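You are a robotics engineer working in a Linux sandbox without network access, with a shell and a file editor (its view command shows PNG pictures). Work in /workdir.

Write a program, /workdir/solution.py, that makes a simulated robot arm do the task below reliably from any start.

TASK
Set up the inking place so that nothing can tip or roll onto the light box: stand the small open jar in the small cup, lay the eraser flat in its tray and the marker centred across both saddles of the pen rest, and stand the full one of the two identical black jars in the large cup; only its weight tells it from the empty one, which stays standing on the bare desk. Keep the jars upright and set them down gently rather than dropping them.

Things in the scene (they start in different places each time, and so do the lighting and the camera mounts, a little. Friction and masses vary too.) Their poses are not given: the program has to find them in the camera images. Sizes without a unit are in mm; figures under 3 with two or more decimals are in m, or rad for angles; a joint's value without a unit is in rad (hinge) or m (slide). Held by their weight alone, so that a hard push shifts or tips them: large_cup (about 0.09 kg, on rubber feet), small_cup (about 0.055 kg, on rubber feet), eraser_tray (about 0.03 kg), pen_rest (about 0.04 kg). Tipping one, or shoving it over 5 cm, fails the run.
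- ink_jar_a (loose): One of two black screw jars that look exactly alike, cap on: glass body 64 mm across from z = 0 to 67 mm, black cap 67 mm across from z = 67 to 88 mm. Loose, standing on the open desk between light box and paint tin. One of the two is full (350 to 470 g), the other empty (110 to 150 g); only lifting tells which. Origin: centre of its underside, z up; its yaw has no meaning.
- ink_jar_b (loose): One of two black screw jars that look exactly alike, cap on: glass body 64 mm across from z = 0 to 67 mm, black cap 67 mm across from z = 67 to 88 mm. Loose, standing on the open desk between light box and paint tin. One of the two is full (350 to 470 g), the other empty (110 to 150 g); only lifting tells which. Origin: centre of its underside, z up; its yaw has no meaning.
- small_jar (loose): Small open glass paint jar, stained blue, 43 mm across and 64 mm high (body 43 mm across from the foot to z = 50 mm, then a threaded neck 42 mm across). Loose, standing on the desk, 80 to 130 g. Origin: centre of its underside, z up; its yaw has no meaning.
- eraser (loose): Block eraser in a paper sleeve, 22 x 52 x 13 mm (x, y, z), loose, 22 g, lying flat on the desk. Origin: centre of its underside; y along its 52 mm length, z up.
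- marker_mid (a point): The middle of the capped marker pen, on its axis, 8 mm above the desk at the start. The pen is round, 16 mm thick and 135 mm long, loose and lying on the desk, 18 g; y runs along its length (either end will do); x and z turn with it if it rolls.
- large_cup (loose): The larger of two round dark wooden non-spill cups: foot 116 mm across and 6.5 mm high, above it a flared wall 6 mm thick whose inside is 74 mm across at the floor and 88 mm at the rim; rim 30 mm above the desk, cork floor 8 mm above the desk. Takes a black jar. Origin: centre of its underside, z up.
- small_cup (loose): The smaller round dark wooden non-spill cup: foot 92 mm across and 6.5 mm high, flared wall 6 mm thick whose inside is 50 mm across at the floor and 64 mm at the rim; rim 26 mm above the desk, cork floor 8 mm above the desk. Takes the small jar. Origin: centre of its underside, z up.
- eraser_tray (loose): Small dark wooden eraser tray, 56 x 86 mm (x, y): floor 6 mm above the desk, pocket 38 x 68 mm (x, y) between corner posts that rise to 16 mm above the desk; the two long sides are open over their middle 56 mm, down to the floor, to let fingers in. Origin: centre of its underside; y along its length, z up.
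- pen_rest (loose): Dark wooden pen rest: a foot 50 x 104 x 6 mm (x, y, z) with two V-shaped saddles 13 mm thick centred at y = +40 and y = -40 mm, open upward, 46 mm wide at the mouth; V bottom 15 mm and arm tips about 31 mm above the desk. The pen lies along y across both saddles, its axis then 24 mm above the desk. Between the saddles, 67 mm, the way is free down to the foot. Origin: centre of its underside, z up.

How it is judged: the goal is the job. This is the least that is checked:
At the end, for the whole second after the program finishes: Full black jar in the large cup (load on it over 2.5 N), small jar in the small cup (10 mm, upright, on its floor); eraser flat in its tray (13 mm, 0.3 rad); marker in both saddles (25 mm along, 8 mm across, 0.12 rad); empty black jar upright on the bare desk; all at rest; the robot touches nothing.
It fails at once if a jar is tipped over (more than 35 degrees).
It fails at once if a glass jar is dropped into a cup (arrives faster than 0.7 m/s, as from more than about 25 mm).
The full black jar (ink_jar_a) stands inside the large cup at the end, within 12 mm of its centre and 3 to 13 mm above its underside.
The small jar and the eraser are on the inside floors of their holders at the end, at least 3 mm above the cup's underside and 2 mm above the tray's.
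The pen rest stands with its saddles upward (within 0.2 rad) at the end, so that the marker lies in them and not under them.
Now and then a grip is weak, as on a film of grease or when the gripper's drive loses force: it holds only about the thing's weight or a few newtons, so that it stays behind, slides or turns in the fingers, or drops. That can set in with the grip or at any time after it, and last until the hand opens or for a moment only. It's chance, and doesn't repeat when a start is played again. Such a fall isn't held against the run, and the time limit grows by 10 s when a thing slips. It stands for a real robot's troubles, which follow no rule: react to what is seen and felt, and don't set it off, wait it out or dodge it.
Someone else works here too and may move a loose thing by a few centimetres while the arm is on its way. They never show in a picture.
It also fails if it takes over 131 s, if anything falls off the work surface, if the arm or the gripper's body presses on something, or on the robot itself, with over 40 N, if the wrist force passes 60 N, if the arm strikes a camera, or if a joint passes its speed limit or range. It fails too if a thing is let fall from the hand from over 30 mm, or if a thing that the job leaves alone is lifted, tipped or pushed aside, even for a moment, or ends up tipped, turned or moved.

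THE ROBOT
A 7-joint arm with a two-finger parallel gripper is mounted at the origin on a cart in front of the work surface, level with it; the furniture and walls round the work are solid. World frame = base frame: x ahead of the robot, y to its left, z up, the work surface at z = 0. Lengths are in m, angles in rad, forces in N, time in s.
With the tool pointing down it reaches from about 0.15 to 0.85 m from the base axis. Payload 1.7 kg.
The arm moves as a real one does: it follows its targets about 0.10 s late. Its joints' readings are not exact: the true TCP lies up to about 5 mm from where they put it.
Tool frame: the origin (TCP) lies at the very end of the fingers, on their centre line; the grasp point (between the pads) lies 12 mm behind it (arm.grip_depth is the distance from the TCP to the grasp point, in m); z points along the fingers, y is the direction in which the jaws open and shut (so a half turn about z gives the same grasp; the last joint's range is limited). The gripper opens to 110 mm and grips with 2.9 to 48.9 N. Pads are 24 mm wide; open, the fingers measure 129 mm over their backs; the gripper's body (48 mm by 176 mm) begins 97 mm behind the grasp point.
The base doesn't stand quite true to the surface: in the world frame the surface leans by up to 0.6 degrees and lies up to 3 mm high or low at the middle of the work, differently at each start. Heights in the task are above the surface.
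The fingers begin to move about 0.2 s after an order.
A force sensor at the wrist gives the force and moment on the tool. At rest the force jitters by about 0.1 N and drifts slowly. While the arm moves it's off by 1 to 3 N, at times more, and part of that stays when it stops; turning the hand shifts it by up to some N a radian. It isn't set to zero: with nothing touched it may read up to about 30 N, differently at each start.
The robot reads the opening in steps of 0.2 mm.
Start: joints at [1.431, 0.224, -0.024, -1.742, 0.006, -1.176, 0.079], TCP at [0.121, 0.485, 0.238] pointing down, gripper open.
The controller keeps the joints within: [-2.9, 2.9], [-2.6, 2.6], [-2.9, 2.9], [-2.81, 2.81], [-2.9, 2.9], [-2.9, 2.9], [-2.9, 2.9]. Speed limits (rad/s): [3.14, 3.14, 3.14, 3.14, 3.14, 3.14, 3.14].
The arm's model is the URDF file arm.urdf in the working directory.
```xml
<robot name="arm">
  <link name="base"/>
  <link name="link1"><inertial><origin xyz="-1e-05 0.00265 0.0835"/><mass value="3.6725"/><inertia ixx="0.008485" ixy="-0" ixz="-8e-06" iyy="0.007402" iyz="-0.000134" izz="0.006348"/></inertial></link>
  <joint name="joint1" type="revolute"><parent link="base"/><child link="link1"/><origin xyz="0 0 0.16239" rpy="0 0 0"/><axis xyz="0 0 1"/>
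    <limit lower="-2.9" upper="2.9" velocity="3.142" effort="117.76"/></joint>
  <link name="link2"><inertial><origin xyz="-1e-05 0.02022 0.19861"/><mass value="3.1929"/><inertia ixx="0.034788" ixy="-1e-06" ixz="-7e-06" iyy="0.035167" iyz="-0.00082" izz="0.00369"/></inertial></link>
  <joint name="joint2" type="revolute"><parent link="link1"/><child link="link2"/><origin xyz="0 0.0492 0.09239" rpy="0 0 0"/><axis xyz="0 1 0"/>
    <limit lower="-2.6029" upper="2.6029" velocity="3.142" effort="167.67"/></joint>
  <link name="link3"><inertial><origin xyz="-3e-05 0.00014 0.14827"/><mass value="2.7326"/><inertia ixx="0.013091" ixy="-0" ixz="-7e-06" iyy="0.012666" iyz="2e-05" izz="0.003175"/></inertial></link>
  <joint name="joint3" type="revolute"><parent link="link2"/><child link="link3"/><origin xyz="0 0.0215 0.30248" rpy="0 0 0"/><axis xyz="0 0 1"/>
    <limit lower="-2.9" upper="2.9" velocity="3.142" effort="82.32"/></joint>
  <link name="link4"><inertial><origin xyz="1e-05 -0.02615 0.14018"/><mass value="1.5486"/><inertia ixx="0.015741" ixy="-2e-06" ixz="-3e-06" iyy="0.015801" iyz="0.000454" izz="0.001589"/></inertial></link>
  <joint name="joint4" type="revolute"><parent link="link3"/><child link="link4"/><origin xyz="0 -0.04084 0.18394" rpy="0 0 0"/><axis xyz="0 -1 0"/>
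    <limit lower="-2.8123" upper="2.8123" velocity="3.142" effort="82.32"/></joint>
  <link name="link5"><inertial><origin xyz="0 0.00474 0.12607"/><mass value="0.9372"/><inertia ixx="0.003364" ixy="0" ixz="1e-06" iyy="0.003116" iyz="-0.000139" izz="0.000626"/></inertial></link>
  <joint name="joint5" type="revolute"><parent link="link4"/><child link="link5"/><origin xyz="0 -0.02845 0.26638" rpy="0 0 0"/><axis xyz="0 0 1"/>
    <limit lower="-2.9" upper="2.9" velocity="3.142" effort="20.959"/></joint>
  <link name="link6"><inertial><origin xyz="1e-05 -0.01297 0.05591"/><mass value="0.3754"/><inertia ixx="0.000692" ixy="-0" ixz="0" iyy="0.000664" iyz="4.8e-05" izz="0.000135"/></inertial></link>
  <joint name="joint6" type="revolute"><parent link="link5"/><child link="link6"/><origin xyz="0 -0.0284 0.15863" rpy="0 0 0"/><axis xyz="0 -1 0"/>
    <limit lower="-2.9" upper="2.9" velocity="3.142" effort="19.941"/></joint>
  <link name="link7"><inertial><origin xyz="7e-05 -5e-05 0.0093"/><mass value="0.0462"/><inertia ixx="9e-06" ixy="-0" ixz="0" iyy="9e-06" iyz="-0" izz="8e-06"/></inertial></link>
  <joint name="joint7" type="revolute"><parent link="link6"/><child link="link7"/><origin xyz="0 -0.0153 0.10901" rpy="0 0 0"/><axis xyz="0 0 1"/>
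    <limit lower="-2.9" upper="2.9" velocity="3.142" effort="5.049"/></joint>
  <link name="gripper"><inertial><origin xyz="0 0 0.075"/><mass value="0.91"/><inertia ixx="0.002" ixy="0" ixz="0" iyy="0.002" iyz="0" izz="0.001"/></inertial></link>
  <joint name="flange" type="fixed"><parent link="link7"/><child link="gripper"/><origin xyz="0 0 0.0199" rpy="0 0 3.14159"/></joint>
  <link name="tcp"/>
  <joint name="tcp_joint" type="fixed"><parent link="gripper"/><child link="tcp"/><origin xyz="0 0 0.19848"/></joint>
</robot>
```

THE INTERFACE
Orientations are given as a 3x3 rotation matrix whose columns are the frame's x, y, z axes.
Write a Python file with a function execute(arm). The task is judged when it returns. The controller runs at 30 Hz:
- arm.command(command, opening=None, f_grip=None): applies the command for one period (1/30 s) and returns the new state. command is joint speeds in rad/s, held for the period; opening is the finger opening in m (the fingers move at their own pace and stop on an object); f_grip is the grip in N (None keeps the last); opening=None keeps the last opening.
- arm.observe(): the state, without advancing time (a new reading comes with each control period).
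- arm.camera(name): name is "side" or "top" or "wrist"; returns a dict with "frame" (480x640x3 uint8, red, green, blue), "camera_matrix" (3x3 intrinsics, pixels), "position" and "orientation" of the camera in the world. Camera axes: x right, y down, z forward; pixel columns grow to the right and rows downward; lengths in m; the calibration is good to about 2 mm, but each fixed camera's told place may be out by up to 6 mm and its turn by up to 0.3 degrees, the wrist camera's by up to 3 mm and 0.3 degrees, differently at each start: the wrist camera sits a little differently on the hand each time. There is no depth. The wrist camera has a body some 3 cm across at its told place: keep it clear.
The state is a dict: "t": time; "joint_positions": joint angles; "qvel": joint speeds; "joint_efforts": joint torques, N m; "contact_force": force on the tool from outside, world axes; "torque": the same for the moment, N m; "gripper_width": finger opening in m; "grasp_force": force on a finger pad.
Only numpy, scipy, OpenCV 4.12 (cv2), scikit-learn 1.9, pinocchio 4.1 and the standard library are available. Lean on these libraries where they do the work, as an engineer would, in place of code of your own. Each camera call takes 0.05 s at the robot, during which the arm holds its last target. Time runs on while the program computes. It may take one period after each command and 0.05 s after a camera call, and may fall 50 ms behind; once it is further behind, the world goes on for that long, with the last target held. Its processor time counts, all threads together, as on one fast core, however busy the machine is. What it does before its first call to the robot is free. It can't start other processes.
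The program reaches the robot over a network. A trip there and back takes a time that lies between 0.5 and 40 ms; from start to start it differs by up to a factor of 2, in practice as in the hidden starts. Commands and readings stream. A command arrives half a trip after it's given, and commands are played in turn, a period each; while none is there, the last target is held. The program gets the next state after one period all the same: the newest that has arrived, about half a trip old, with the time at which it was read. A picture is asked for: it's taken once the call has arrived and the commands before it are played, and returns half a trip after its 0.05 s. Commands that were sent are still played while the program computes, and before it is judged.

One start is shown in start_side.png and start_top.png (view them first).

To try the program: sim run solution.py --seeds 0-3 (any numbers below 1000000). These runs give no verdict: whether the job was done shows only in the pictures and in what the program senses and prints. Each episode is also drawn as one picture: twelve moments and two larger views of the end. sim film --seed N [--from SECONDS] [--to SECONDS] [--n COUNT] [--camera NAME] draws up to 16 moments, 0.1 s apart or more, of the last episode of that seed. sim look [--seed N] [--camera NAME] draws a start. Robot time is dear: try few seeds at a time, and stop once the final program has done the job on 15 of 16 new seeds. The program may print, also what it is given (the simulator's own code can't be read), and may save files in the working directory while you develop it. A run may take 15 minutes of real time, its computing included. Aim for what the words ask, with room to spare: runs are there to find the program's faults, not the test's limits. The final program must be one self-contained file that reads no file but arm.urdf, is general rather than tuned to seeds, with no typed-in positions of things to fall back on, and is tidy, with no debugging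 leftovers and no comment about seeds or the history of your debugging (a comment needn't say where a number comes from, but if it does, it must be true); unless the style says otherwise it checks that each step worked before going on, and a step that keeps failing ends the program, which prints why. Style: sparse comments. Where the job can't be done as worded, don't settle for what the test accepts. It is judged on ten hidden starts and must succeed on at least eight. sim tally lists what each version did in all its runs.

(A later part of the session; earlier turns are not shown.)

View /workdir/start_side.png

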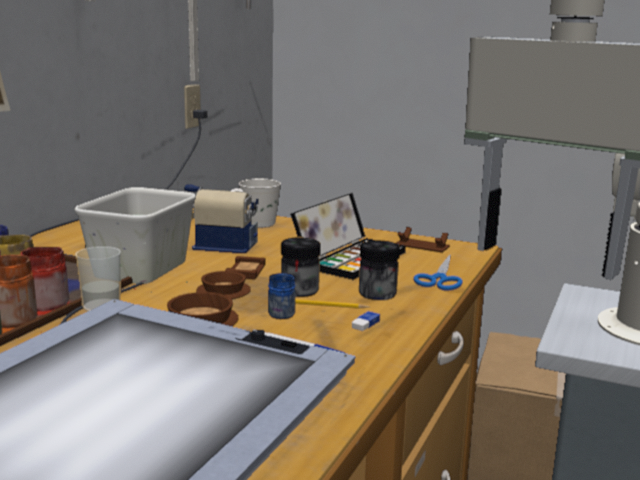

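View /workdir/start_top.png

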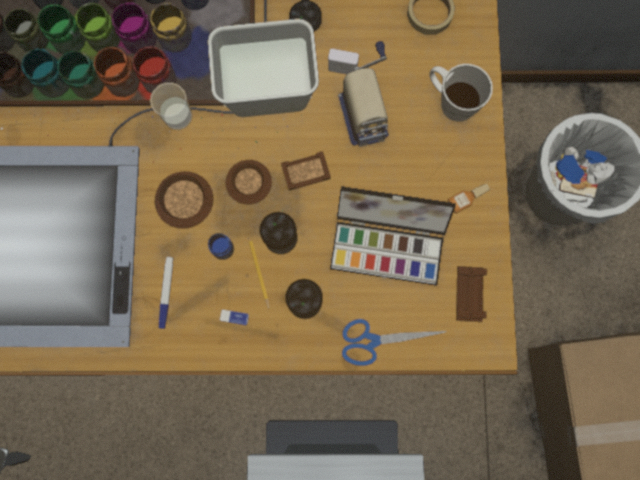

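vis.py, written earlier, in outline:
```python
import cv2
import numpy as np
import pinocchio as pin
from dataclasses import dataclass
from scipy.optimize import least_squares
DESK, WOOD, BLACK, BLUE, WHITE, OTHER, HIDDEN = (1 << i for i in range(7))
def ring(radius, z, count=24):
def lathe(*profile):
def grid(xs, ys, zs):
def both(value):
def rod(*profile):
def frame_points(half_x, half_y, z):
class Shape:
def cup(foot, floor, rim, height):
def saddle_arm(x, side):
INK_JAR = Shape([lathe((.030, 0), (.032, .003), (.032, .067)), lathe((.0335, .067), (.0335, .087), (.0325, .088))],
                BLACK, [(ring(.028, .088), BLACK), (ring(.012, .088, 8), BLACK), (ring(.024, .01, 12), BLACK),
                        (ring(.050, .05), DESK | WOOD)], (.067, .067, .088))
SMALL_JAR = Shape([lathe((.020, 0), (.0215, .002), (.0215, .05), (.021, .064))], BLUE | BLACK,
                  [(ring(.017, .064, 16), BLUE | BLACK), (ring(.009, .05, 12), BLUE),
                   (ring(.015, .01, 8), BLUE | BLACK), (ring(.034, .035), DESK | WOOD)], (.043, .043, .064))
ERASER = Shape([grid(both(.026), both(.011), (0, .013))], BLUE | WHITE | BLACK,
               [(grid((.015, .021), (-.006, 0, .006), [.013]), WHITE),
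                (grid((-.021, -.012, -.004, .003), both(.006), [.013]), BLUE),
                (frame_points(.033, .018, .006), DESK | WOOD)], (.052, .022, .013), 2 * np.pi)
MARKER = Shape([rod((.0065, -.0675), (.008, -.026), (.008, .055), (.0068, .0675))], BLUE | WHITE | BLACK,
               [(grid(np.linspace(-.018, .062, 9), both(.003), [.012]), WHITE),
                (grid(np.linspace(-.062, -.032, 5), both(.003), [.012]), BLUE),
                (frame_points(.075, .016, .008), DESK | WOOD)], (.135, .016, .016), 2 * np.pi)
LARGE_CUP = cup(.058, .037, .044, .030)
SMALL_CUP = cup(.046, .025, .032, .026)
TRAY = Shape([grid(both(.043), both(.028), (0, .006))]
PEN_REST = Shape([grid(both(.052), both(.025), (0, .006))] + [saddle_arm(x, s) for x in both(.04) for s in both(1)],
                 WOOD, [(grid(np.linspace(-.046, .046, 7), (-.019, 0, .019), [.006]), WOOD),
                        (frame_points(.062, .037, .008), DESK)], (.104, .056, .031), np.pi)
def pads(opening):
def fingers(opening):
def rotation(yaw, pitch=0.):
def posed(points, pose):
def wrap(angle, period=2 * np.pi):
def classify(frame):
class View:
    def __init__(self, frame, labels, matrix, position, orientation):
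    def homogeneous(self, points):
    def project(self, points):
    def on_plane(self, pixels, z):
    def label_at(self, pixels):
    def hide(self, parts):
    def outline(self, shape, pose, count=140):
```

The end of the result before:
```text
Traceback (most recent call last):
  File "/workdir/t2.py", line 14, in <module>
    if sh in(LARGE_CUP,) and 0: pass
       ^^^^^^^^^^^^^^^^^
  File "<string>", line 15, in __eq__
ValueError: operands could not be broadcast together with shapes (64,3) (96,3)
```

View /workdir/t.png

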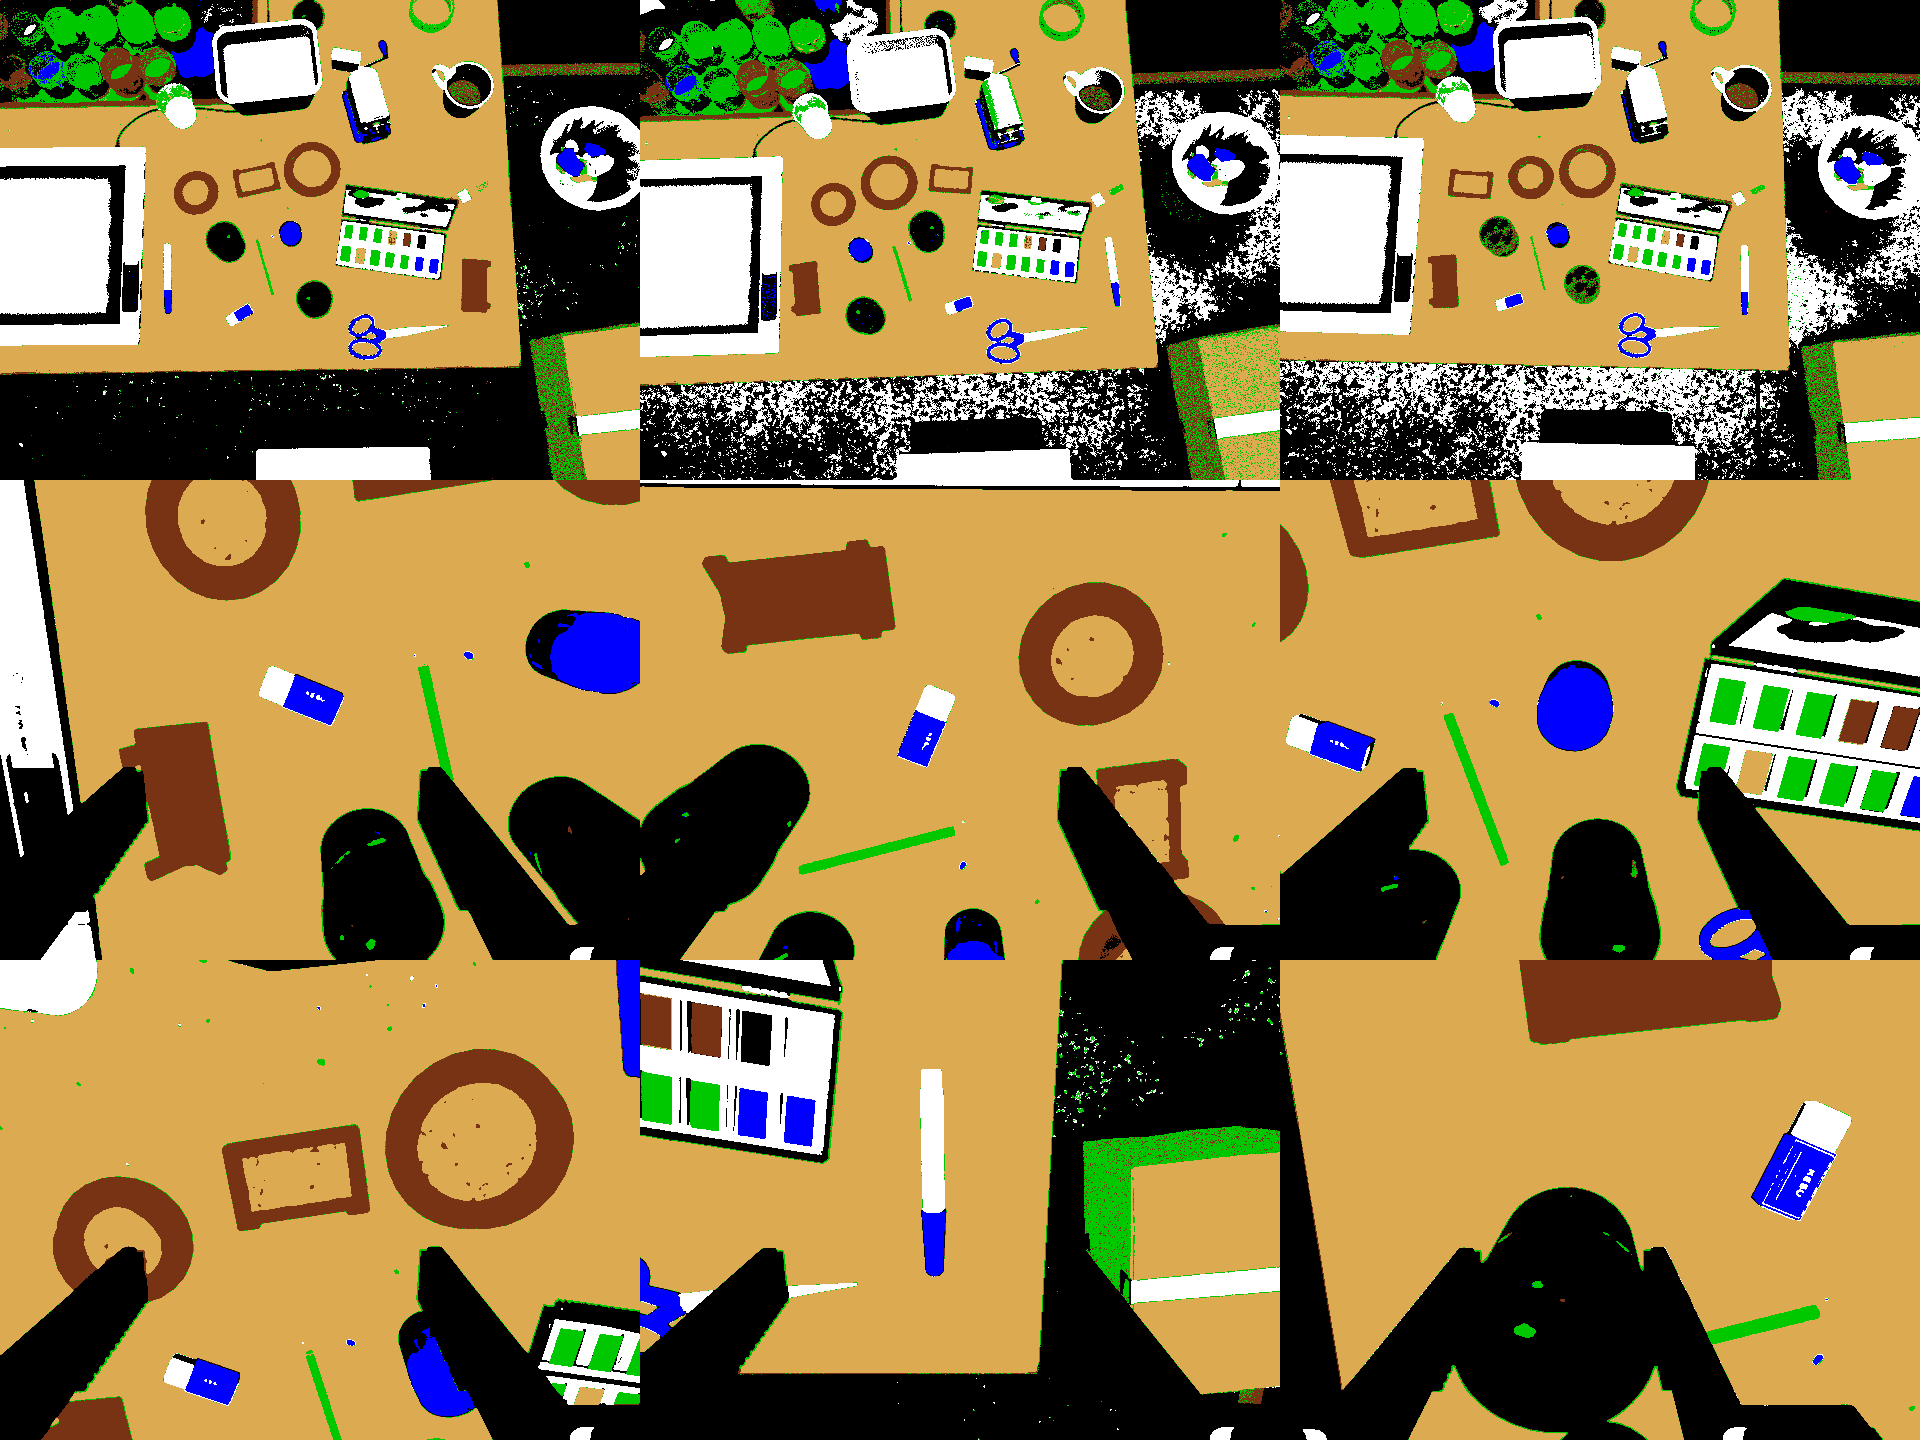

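```bash
cd /workdir; sed -i '/and 0: pass/d' t2.py; sed -i 's/^@dataclass/@dataclass(eq=False)/' vis.py; python t2.py > o.txt; head -9 o.txt; tail -n +10 o.txt | sort -k2,2 -s
```

View /workdir/t.png

```text
1.61 ink 1.00/0.98 1.00/0.98 0.13/0.72 0.32/0.71 | sj 0.96/0.98 0.37/0.57 0.29/0.59 | er 0.99/0.97 0.39/0.76 0.41/0.54 0.50/0.69 | mk 0.83/0.98 0.61/0.75 0.64/0.68 0.46/0.51 | lc 0.99/0.97 0.25/0.53 0.38/0.46 | sc 1.00/0.96 0.35/0.61 0.40/0.59 0.29/0.51 | tray 0.91/0.98 0.43/0.71 0.28/0.75 0.24/0.72 | rest 0.93/0.98 0.37/0.81 0.39/0.81 0.29/0.58
1.59 ink 1.00/0.95 1.00/0.98 0.15/0.71 0.28/0.72 | sj 0.78/0.97 0.36/0.56 0.26/0.56 0.33/0.41 | er 0.99/0.97 0.44/0.54 0.39/0.72 0.53/0.28 | mk 0.71/0.98 0.61/0.73 0.69/0.56 0.54/0.53 | lc 1.00/0.98 0.28/0.50 | sc 1.00/0.98 0.37/0.60 0.32/0.59 0.31/0.59 | tray 0.97/0.98 0.32/0.78 0.44/0.74 0.24/0.72 | rest 0.95/0.98 0.34/0.81 0.36/0.81 0.21/0.60
1.58 ink 1.00/0.95 1.00/0.98 0.16/0.62 0.14/0.68 | sj 1.00/0.98 0.40/0.61 0.18/0.56 0.16/0.52 | er 0.81/0.97 0.46/0.71 0.50/0.64 0.41/0.54 | mk 0.71/0.98 0.61/0.75 0.65/0.63 0.57/0.53 | lc 0.98/0.98 | sc 0.98/0.96 0.39/0.57 0.24/0.55 0.31/0.51 | tray 0.91/0.91 0.38/0.62 0.19/0.62 0.23/0.61 | rest 0.90/0.98 0.36/0.81 0.31/0.78 0.32/0.63
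1.79 ink 1.00/0.95 0.99/0.97 0.13/0.65 0.31/0.70 | sj 0.89/0.97 0.43/0.66 0.31/0.54 0.34/0.41 | er 1.00/0.97 0.41/0.74 0.36/0.67 0.50/0.73 | mk 1.00/0.98 0.61/0.64 0.62/0.71 0.54/0.56 | lc 0.95/0.96 0.38/0.51 0.25/0.51 0.15/0.53 | sc 0.93/0.95 0.42/0.69 0.18/0.55 0.32/0.58 | tray 0.95/0.96 0.36/0.71 0.32/0.73 0.28/0.56 | rest 0.95/0.98 0.34/0.81 0.35/0.81 0.31/0.68
1.51 ink 1.00/0.98 1.00/0.98 0.28/0.68 0.22/0.65 | sj 0.79/0.97 0.39/0.59 0.29/0.52 0.31/0.45 | er 1.00/0.97 0.40/0.82 0.41/0.54 0.47/0.61 | mk 0.81/0.98 0.64/0.72 0.55/0.57 0.66/0.63 | lc 1.00/0.96 | sc 1.00/0.98 0.41/0.71 0.30/0.58 0.19/0.61 | tray 0.94/0.98 0.35/0.78 0.30/0.65 0.19/0.65 | rest 0.93/0.98 0.36/0.81 0.38/0.81 0.26/0.64
1.27 ink 1.00/0.96 0.98/0.98 0.30/0.66 0.11/0.67 | sj 0.86/0.98 0.37/0.58 0.30/0.43 0.31/0.42 | er 0.99/0.97 0.41/0.80 0.41/0.54 0.50/0.73 | mk 0.97/0.98 0.61/0.61 0.64/0.70 0.41/0.62 | lc 0.98/0.98 0.18/0.51 0.17/0.55 0.26/0.56 | sc 0.98/0.96 0.17/0.53 0.29/0.51 0.37/0.53 | tray 0.91/0.91 0.33/0.76 0.23/0.72 0.46/0.61 | rest 0.97/0.98 0.34/0.81 0.34/0.81 0.25/0.62
1.43 ink 1.00/0.98 1.00/0.96 0.23/0.65 0.32/0.71 | sj 0.79/0.98 0.40/0.60 0.29/0.48 0.34/0.48 | er 0.98/0.97 0.40/0.80 0.42/0.54 0.50/0.52 | mk 1.00/0.98 0.69/0.71 0.64/0.70 0.47/0.54 | lc 1.00/0.98 0.36/0.48 0.11/0.45 | sc 1.00/0.98 0.35/0.63 0.13/0.53 0.43/0.60 | tray 0.96/0.98 0.45/0.79 0.29/0.67 0.24/0.56 | rest 0.96/0.98 0.40/0.81 0.36/0.81 0.32/0.64
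1.42 ink 0.85/0.86 0.79/0.92 0.25/0.73 0.29/0.69 | sj 1.00/0.98 0.41/0.61 0.29/0.45 | er 0.99/0.97 0.39/0.72 0.34/0.54 0.50/0.69 | mk 0.99/0.98 0.58/0.53 0.46/0.60 0.64/0.61 | lc 0.88/0.94 0.19/0.56 0.25/0.55 | sc 0.93/0.96 0.35/0.57 0.19/0.55 0.29/0.44 | tray 0.92/0.96 0.29/0.65 0.33/0.68 0.35/0.66 | rest 0.92/0.98 0.30/0.72 0.34/0.81 0.16/0.55
1.47 ink 0.99/0.98 1.00/0.96 0.30/0.65 0.11/0.63 | sj 1.00/0.98 0.39/0.60 0.27/0.50 0.29/0.42 | er 1.00/0.97 0.39/0.74 0.42/0.54 0.34/0.59 | mk 0.86/0.96 0.62/0.71 0.67/0.56 0.59/0.58 | lc 1.00/0.98 0.17/0.54 0.30/0.48 0.20/0.54 | sc 1.00/0.98 0.35/0.62 0.19/0.59 0.30/0.56 | tray 0.95/0.96 0.25/0.73 0.27/0.75 0.25/0.60 | rest 0.96/0.98 0.36/0.81 0.37/0.81 0.23/0.59
0 er [ 0.5276  0.2289 -0.0149  1.1673  0.    ] 0.86 1.00 0.97 0.007s
1 er [ 0.524   0.2349 -0.004   1.1838  0.    ] 0.87 1.00 0.97 0.007s
2 er [ 0.5267  0.2272 -0.0145  1.1756  0.    ] 0.99 1.00 0.97 0.007s
3 er [ 0.5271  0.239  -0.0042  1.1791  0.    ] 0.88 1.00 0.97 0.007s
6 er [ 0.5207  0.2434 -0.0088  1.1959  0.    ] 0.88 1.00 0.97 0.006s
7 er [ 0.5182  0.2328 -0.0085  1.1815  0.    ] 0.81 1.00 0.97 0.008s
9 er [ 0.5235  0.2379 -0.0052  1.1864  0.    ] 0.88 1.00 0.97 0.007s
10 er [ 0.5175  0.2376 -0.0051  1.1953  0.    ] 0.86 1.00 0.97 0.007s
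15 er [ 0.5319  0.2325 -0.005   1.1678  0.    ] 0.86 1.00 0.97 0.009s
16 er [ 0.5329  0.2325 -0.003   1.1668  0.    ] 0.79 1.00 0.97 0.008s
17 er [ 0.5331  0.2325 -0.0034  1.1696  0.    ] 0.76 1.00 0.97 0.010s
0 ink [0.4131 0.1877 0.001  0.     0.    ] 0.99 0.60 0.82 0.007s
1 ink [0.4115 0.1885 0.0015 0.     0.    ] 0.89 0.78 0.80 0.008s
2 ink [0.4158 0.1882 0.0059 0.     0.    ] 1.00 0.69 0.75 0.009s
3 ink [0.4136 0.1913 0.0023 0.     0.    ] 0.94 1.00 0.91 0.008s
4 ink [0.4136 0.1888 0.0033 0.     0.    ] 0.94 1.00 0.93 0.007s
4 ink [0.4372 0.0579 0.0012 0.     0.    ] 0.94 0.88 0.91 0.007s
5 ink [0.437  0.0582 0.0023 0.     0.    ] 0.99 1.00 0.96 0.007s
6 ink [0.4359 0.0582 0.0044 0.     0.    ] 0.96 0.72 0.88 0.008s
15 ink [0.4162 0.189  0.004  0.     0.    ] 1.00 1.00 0.90 0.008s
16 ink [0.4166 0.1888 0.0038 0.     0.    ] 0.96 1.00 0.86 0.009s
17 ink [0.4219 0.1892 0.0038 0.     0.    ] 0.89 0.63 0.87 0.009s
10 lc [0.6957 0.0485 0.0006 0.     0.    ] 1.00 1.00 0.94 0.006s
11 lc [0.6957 0.0502 0.0022 0.     0.    ] 1.00 1.00 0.98 0.006s
12 mk [ 0.4457 -0.2656 -0.004  -0.002   0.    ] 0.91 1.00 0.98 0.009s
0 rest [0.4537 0.3161 0.0033 0.1012 0.    ] 0.94 1.00 0.98 0.008s
1 rest [0.4513 0.3178 0.0007 0.1029 0.    ] 0.93 0.82 0.98 0.008s
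2 rest [0.4553 0.3151 0.0028 0.101  0.    ] 0.95 1.00 0.98 0.008s
4 rest [0.4536 0.3178 0.0044 0.1015 0.    ] 0.98 1.00 0.92 0.009s
7 rest [0.4495 0.3163 0.002  0.1011 0.    ] 0.94 0.63 0.98 0.008s
9 rest [ 0.4501  0.3216 -0.0038  0.1046  0.    ] 0.88 0.70 0.98 0.008s
2 sc [0.6345 0.278  0.0007 0.     0.    ] 1.00 1.00 0.98 0.007s
3 sc [0.6344 0.2849 0.0008 0.     0.    ] 1.00 0.78 0.91 0.006s
7 sc [0.6299 0.2795 0.0024 0.     0.    ] 1.00 1.00 0.98 0.006s
8 sc [0.6327 0.2772 0.0019 0.     0.    ] 1.00 1.00 0.98 0.007s
9 sc [0.6316 0.2827 0.0023 0.     0.    ] 1.00 1.00 0.98 0.006s
10 sc [0.6274 0.2826 0.0008 0.     0.    ] 1.00 0.75 0.90 0.006s
1 sj [ 0.5571  0.0661 -0.0058  0.      0.    ] 1.00 0.77 0.90 0.006s
6 sj [ 0.5557  0.0721 -0.0053  0.      0.    ] 1.00 1.00 0.98 0.006s
11 sj [ 0.5489  0.0729 -0.0057  0.      0.    ] 1.00 0.85 0.86 0.007s
3 tray [0.678  0.1662 0.0035 1.7168 0.    ] 0.95 0.86 0.97 0.008s
7 tray [0.6751 0.1622 0.0008 1.7179 0.    ] 0.99 1.00 0.98 0.007s
8 tray [0.6781 0.1587 0.0002 1.7182 0.    ] 0.98 1.00 0.96 0.008s
9 tray [0.6763 0.1659 0.003  1.7165 0.    ] 0.99 0.67 0.97 0.007s
10 tray [0.6744 0.1635 0.003  1.7192 0.    ] 0.99 1.00 0.98 0.007s
11 tray [0.6735 0.1656 0.0017 1.7194 0.    ] 0.96 0.88 0.97 0.007s
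```

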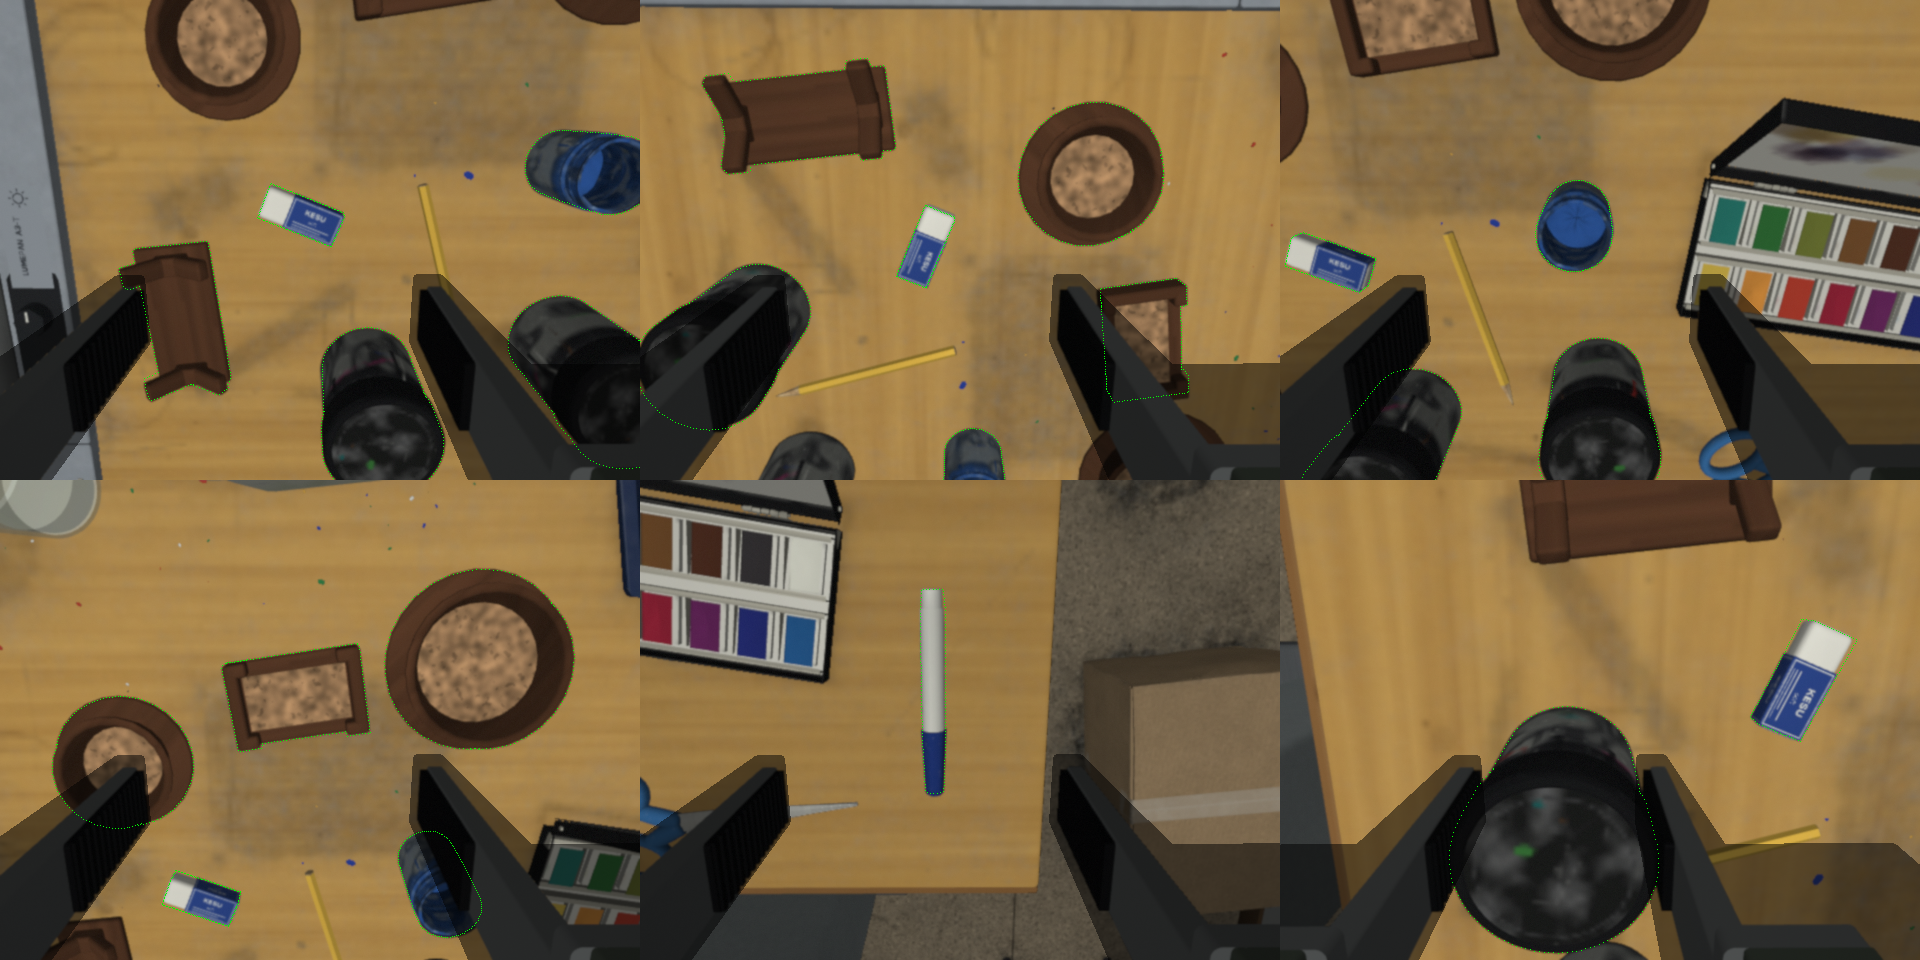

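```bash
cd /workdir; cat > t3.py <<'E'
import pickle,glob,time
from vis import *
np.set_printoptions(precision=2,suppress=True,linewidth=200)
L,P=pickle.load(open('d/p2.pkl','rb'))
S=[pickle.load(open(f,'rb')) for f in sorted(glob.glob('d/s_*'))]
W=[p for p in P if p['name']=='wrist']
c=W[0]; F=np.diag([1,-1,-1.]); pos=F@c['R'].T@(c['position']-c['p']); ori=F@c['R'].T@c['orientation']
def V(c):
    g=cv2.blur(c['frame'].max(2),(3,3)); return View(c['frame'],np.where(g<32,BLACK,OTHER).astype('uint8'),c['camera_matrix'],pos,ori)
def shape(d,w):
    return Shape([grid((-d[0],d[0]),(s*(w/2+d[1]),s*(w/2+d[2])),(d[3],d[4])) for s in both(1)],BLACK,[],())
data=[(V(W[4]),.1103)]+[(V(s['wrist']),s['s']['gripper_width']) for s in S]
d=np.array([.011,0,.0035,0.0005,.06]); poses=np.zeros((9,5))
for it,reach in enumerate((14,10,6,4,3,3,3)):
    A=[];b=[]
    for i,(v,w) in enumerate(data):
        sh=shape(d,w); pts,px,n=v.outline(sh,poses[i]); off,_=v.edges(px,n,BLACK,reach)
        ay=np.abs(pts[:,1])-w/2; fy=(ay-d[1])/(d[2]-d[1]); fz=(pts[:,2]-d[3])/(d[4]-d[3]); sg=np.sign(pts[:,1]); Z=0*fy
        D=[np.c_[pts[:,0]/d[0],Z,Z],np.c_[Z,sg*(1-fy),Z],np.c_[Z,sg*fy,Z],np.c_[Z,Z,1-fz],np.c_[Z,Z,fz]]+list(np.eye(3))
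        J=np.array([((v.project(posed(pts+1e-3*e,poses[i]))-px)*n).sum(1) for e in D]).T
        ok=np.isfinite(off); a=np.zeros((ok.sum(),32)); a[:,:5]=J[ok,:5]; a[:,5+3*i:8+3*i]=J[ok,5:]; A.append(a); b.append(off[ok])
    A.append(np.eye(32)[5:]*.5); b.append(-poses[:,:3].ravel()*500)
    A=np.vstack(A);b=np.concatenate(b); x=least_squares(lambda x:A@x-b,np.zeros(32),loss='soft_l1').x
    d+=x[:5]/1e3; poses[:,:3]+=x[5:].reshape(9,3)/1e3
print(d*1e3); print(poses[:,:3]*1e3); print([v.match(shape(d,w),p) for (v,w),p in zip(data,poses)])
for c in W[:15]:
    q,m,_=V(c).fit(shape(d,c['w']),np.zeros(5),[.003]*3+[0,0],(14,8,4,3)); print(q[:3]*1e3,m)
E
python t3.py
```

```text
[11.02 -0.06  2.83  1.76 57.12]
[[-1.22 -1.57  2.41]
 [ 0.52 -0.7   0.17]
 [-0.8   1.3   2.01]
 [ 0.93 -0.5  -7.62]
 [-1.59 -1.03  0.95]
 [ 2.62 -1.17 -6.37]
 [ 0.16  0.04 -0.23]
 [ 0.22 -1.57  0.79]
 [-0.27  0.43 -0.68]]
[(np.float64(0.9589552238805971), np.float64(1.0)), (np.float64(0.7940074906367042), np.float64(1.0)), (np.float64(0.6015037593984962), np.float64(1.0)), (np.float64(0.503731343283582), np.float64(1.0)), (np.float64(0.8917910447761194), np.float64(1.0)), (np.float64(0.6417910447761194), np.float64(1.0)), (np.float64(0.7940074906367042), np.float64(1.0)), (np.float64(0.7873134328358209), np.float64(1.0)), (np.float64(0.8426966292134831), np.float64(1.0))]
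[-1.24 -1.57  2.48] 0.9291044776119403
[-1.25 -1.58  2.47] 0.9253731343283582
[-1.2  -1.58  2.51] 0.7947761194029851
[-1.25 -1.59  2.5 ] 0.914179104477612
[-1.26 -1.57  2.48] 0.9216417910447762
[-1.25 -1.58  2.47] 0.9216417910447762
[-1.26 -1.58  2.49] 0.8619402985074627
[-1.24 -1.57  2.48] 0.9253731343283582
[-1.2  -1.59  2.51] 0.914179104477612
[-1.23 -1.6   2.5 ] 0.9216417910447762
[-1.27 -1.57  2.47] 0.914179104477612
[-1.25 -1.58  2.49] 0.8544776119402985
[-1.26 -1.58  2.49] 0.9402985074626866
[-1.6  -1.56  1.65] 0.9818181818181818
[-1.57 -1.57  1.68] 0.9781818181818182
```

```bash
cd /workdir; cat >> t3.py <<'E'
ims=[]
for (v,w),p in zip(data,poses):
    g=v.frame.max(2); 
    f=lambda pts:np.median(cv2.remap(g,v.project(pts).astype('f')[None],None,0))
    print(f(grid((-.005,0,.005),[-.055],np.linspace(.01,.05,9))),f(grid((-.005,0,.005),[.055],np.linspace(.01,.05,9))),f(grid([.012],[.063],np.linspace(.03,.05,9))),f(grid([.012],[-.063],np.linspace(.03,.05,9))),f(grid([0],both(.058),[.07,.075])))
    im=np.clip(v.frame[...,::-1]*1.5,0,255).astype('uint8')
    for x in v.outline(shape(d,w),p)[1]: cv2.circle(im,(int(round(x[0])),int(round(x[1]))),0,(0,255,0))
    ims.append(im[260:])
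cv2.imwrite('t.png',np.vstack([np.hstack(ims[3*i:3*i+3]) for i in range(3)]))
E
python t3.py | tail -9
```

View /workdir/t.png

```text
13.0 17.0 180.0 76.0 80.0
17.0 24.0 93.0 94.0 93.0
32.0 22.0 96.0 96.0 95.0
30.0 25.0 97.0 97.0 86.5
11.0 19.0 134.0 127.0 69.0
15.0 24.0 85.0 85.0 79.0
12.0 21.0 82.0 82.0 75.0
15.0 25.0 113.0 100.0 98.0
14.0 23.0 93.0 93.0 82.0
```

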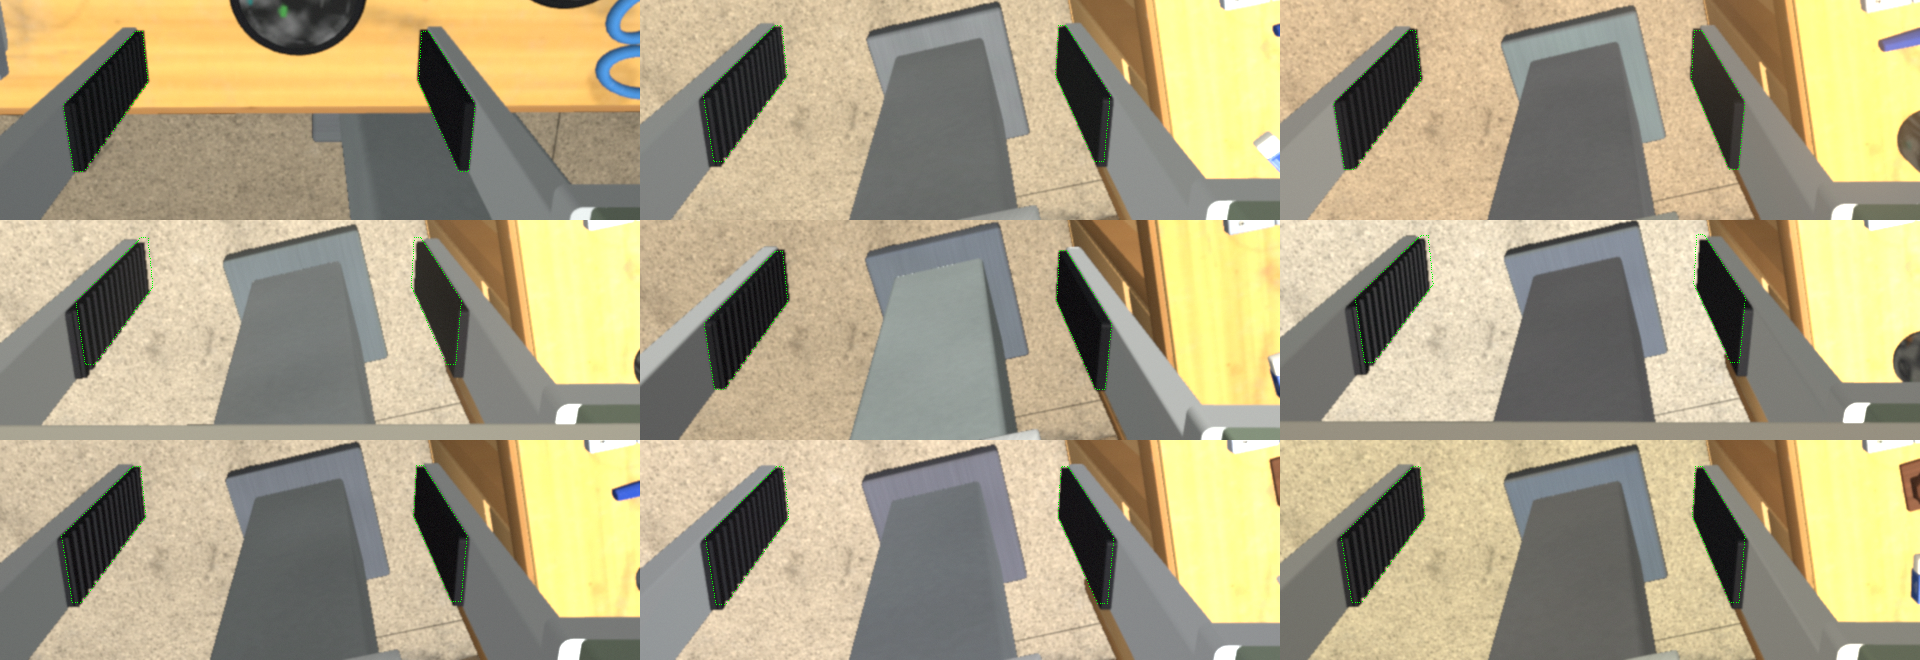

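```bash
cd /workdir; python - <<'E'
s=open('t3.py').read()
s=s.replace("return View(c['frame'],np.where(g<32,","v=View(c['frame'],g,c['camera_matrix'],pos,ori); w=c.get('w',.11); thr=.62*np.median(v.label_at(v.project(grid((-.004,0,.004),both(w/2+.003),[.066,.07,.074]))[None])); return View(c['frame'],np.where(g<thr,")
open('t3.py','w').write(s)
E
python t3.py | head -28
```

```text
[10.95 -0.09  2.96  1.73 58.83]
[[-1.31 -1.53  0.65]
 [ 0.48 -0.69  0.97]
 [-0.9   1.37  0.18]
 [ 0.85 -0.71 -2.62]
 [-1.67 -1.02 -0.81]
 [ 2.52 -1.31 -1.63]
 [ 0.14  0.1   0.38]
 [ 0.18 -1.55  1.86]
 [-0.31  0.43  0.21]]
[(np.float64(0.996268656716418), np.float64(1.0)), (np.float64(1.0), np.float64(1.0)), (np.float64(0.9962406015037594), np.float64(1.0)), (np.float64(0.9925093632958801), np.float64(1.0)), (np.float64(0.9888059701492538), np.float64(1.0)), (np.float64(0.9813432835820896), np.float64(1.0)), (np.float64(0.9850187265917603), np.float64(1.0)), (np.float64(1.0), np.float64(1.0)), (np.float64(0.9849624060150376), np.float64(1.0))]
[-1.33 -1.52  0.61] 1.0
[-1.34 -1.53  0.61] 0.996268656716418
[-1.28 -1.54  0.61] 0.8208955223880597
[-1.34 -1.55  0.63] 0.9626865671641791
[-1.35 -1.53  0.6 ] 0.996268656716418
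[-1.35 -1.53  0.6 ] 0.9888059701492538
[-1.32 -1.53  0.61] 0.8917910447761194
[-1.32 -1.53  0.61] 0.9925373134328358
[-1.29 -1.55  0.63] 0.9925373134328358
[-1.33 -1.55  0.63] 0.9925373134328358
[-1.37 -1.52  0.61] 0.9738805970149254
[-1.37 -1.52  0.61] 0.9253731343283582
[-1.35 -1.53  0.63] 0.9925373134328358
[-1.94 -1.5  -0.51] 0.9854545454545455
[-1.91 -1.51 -0.47] 0.9818181818181818
13.0 17.0 180.0 76.0 80.0
17.0 24.0 93.0 94.0 93.0
```

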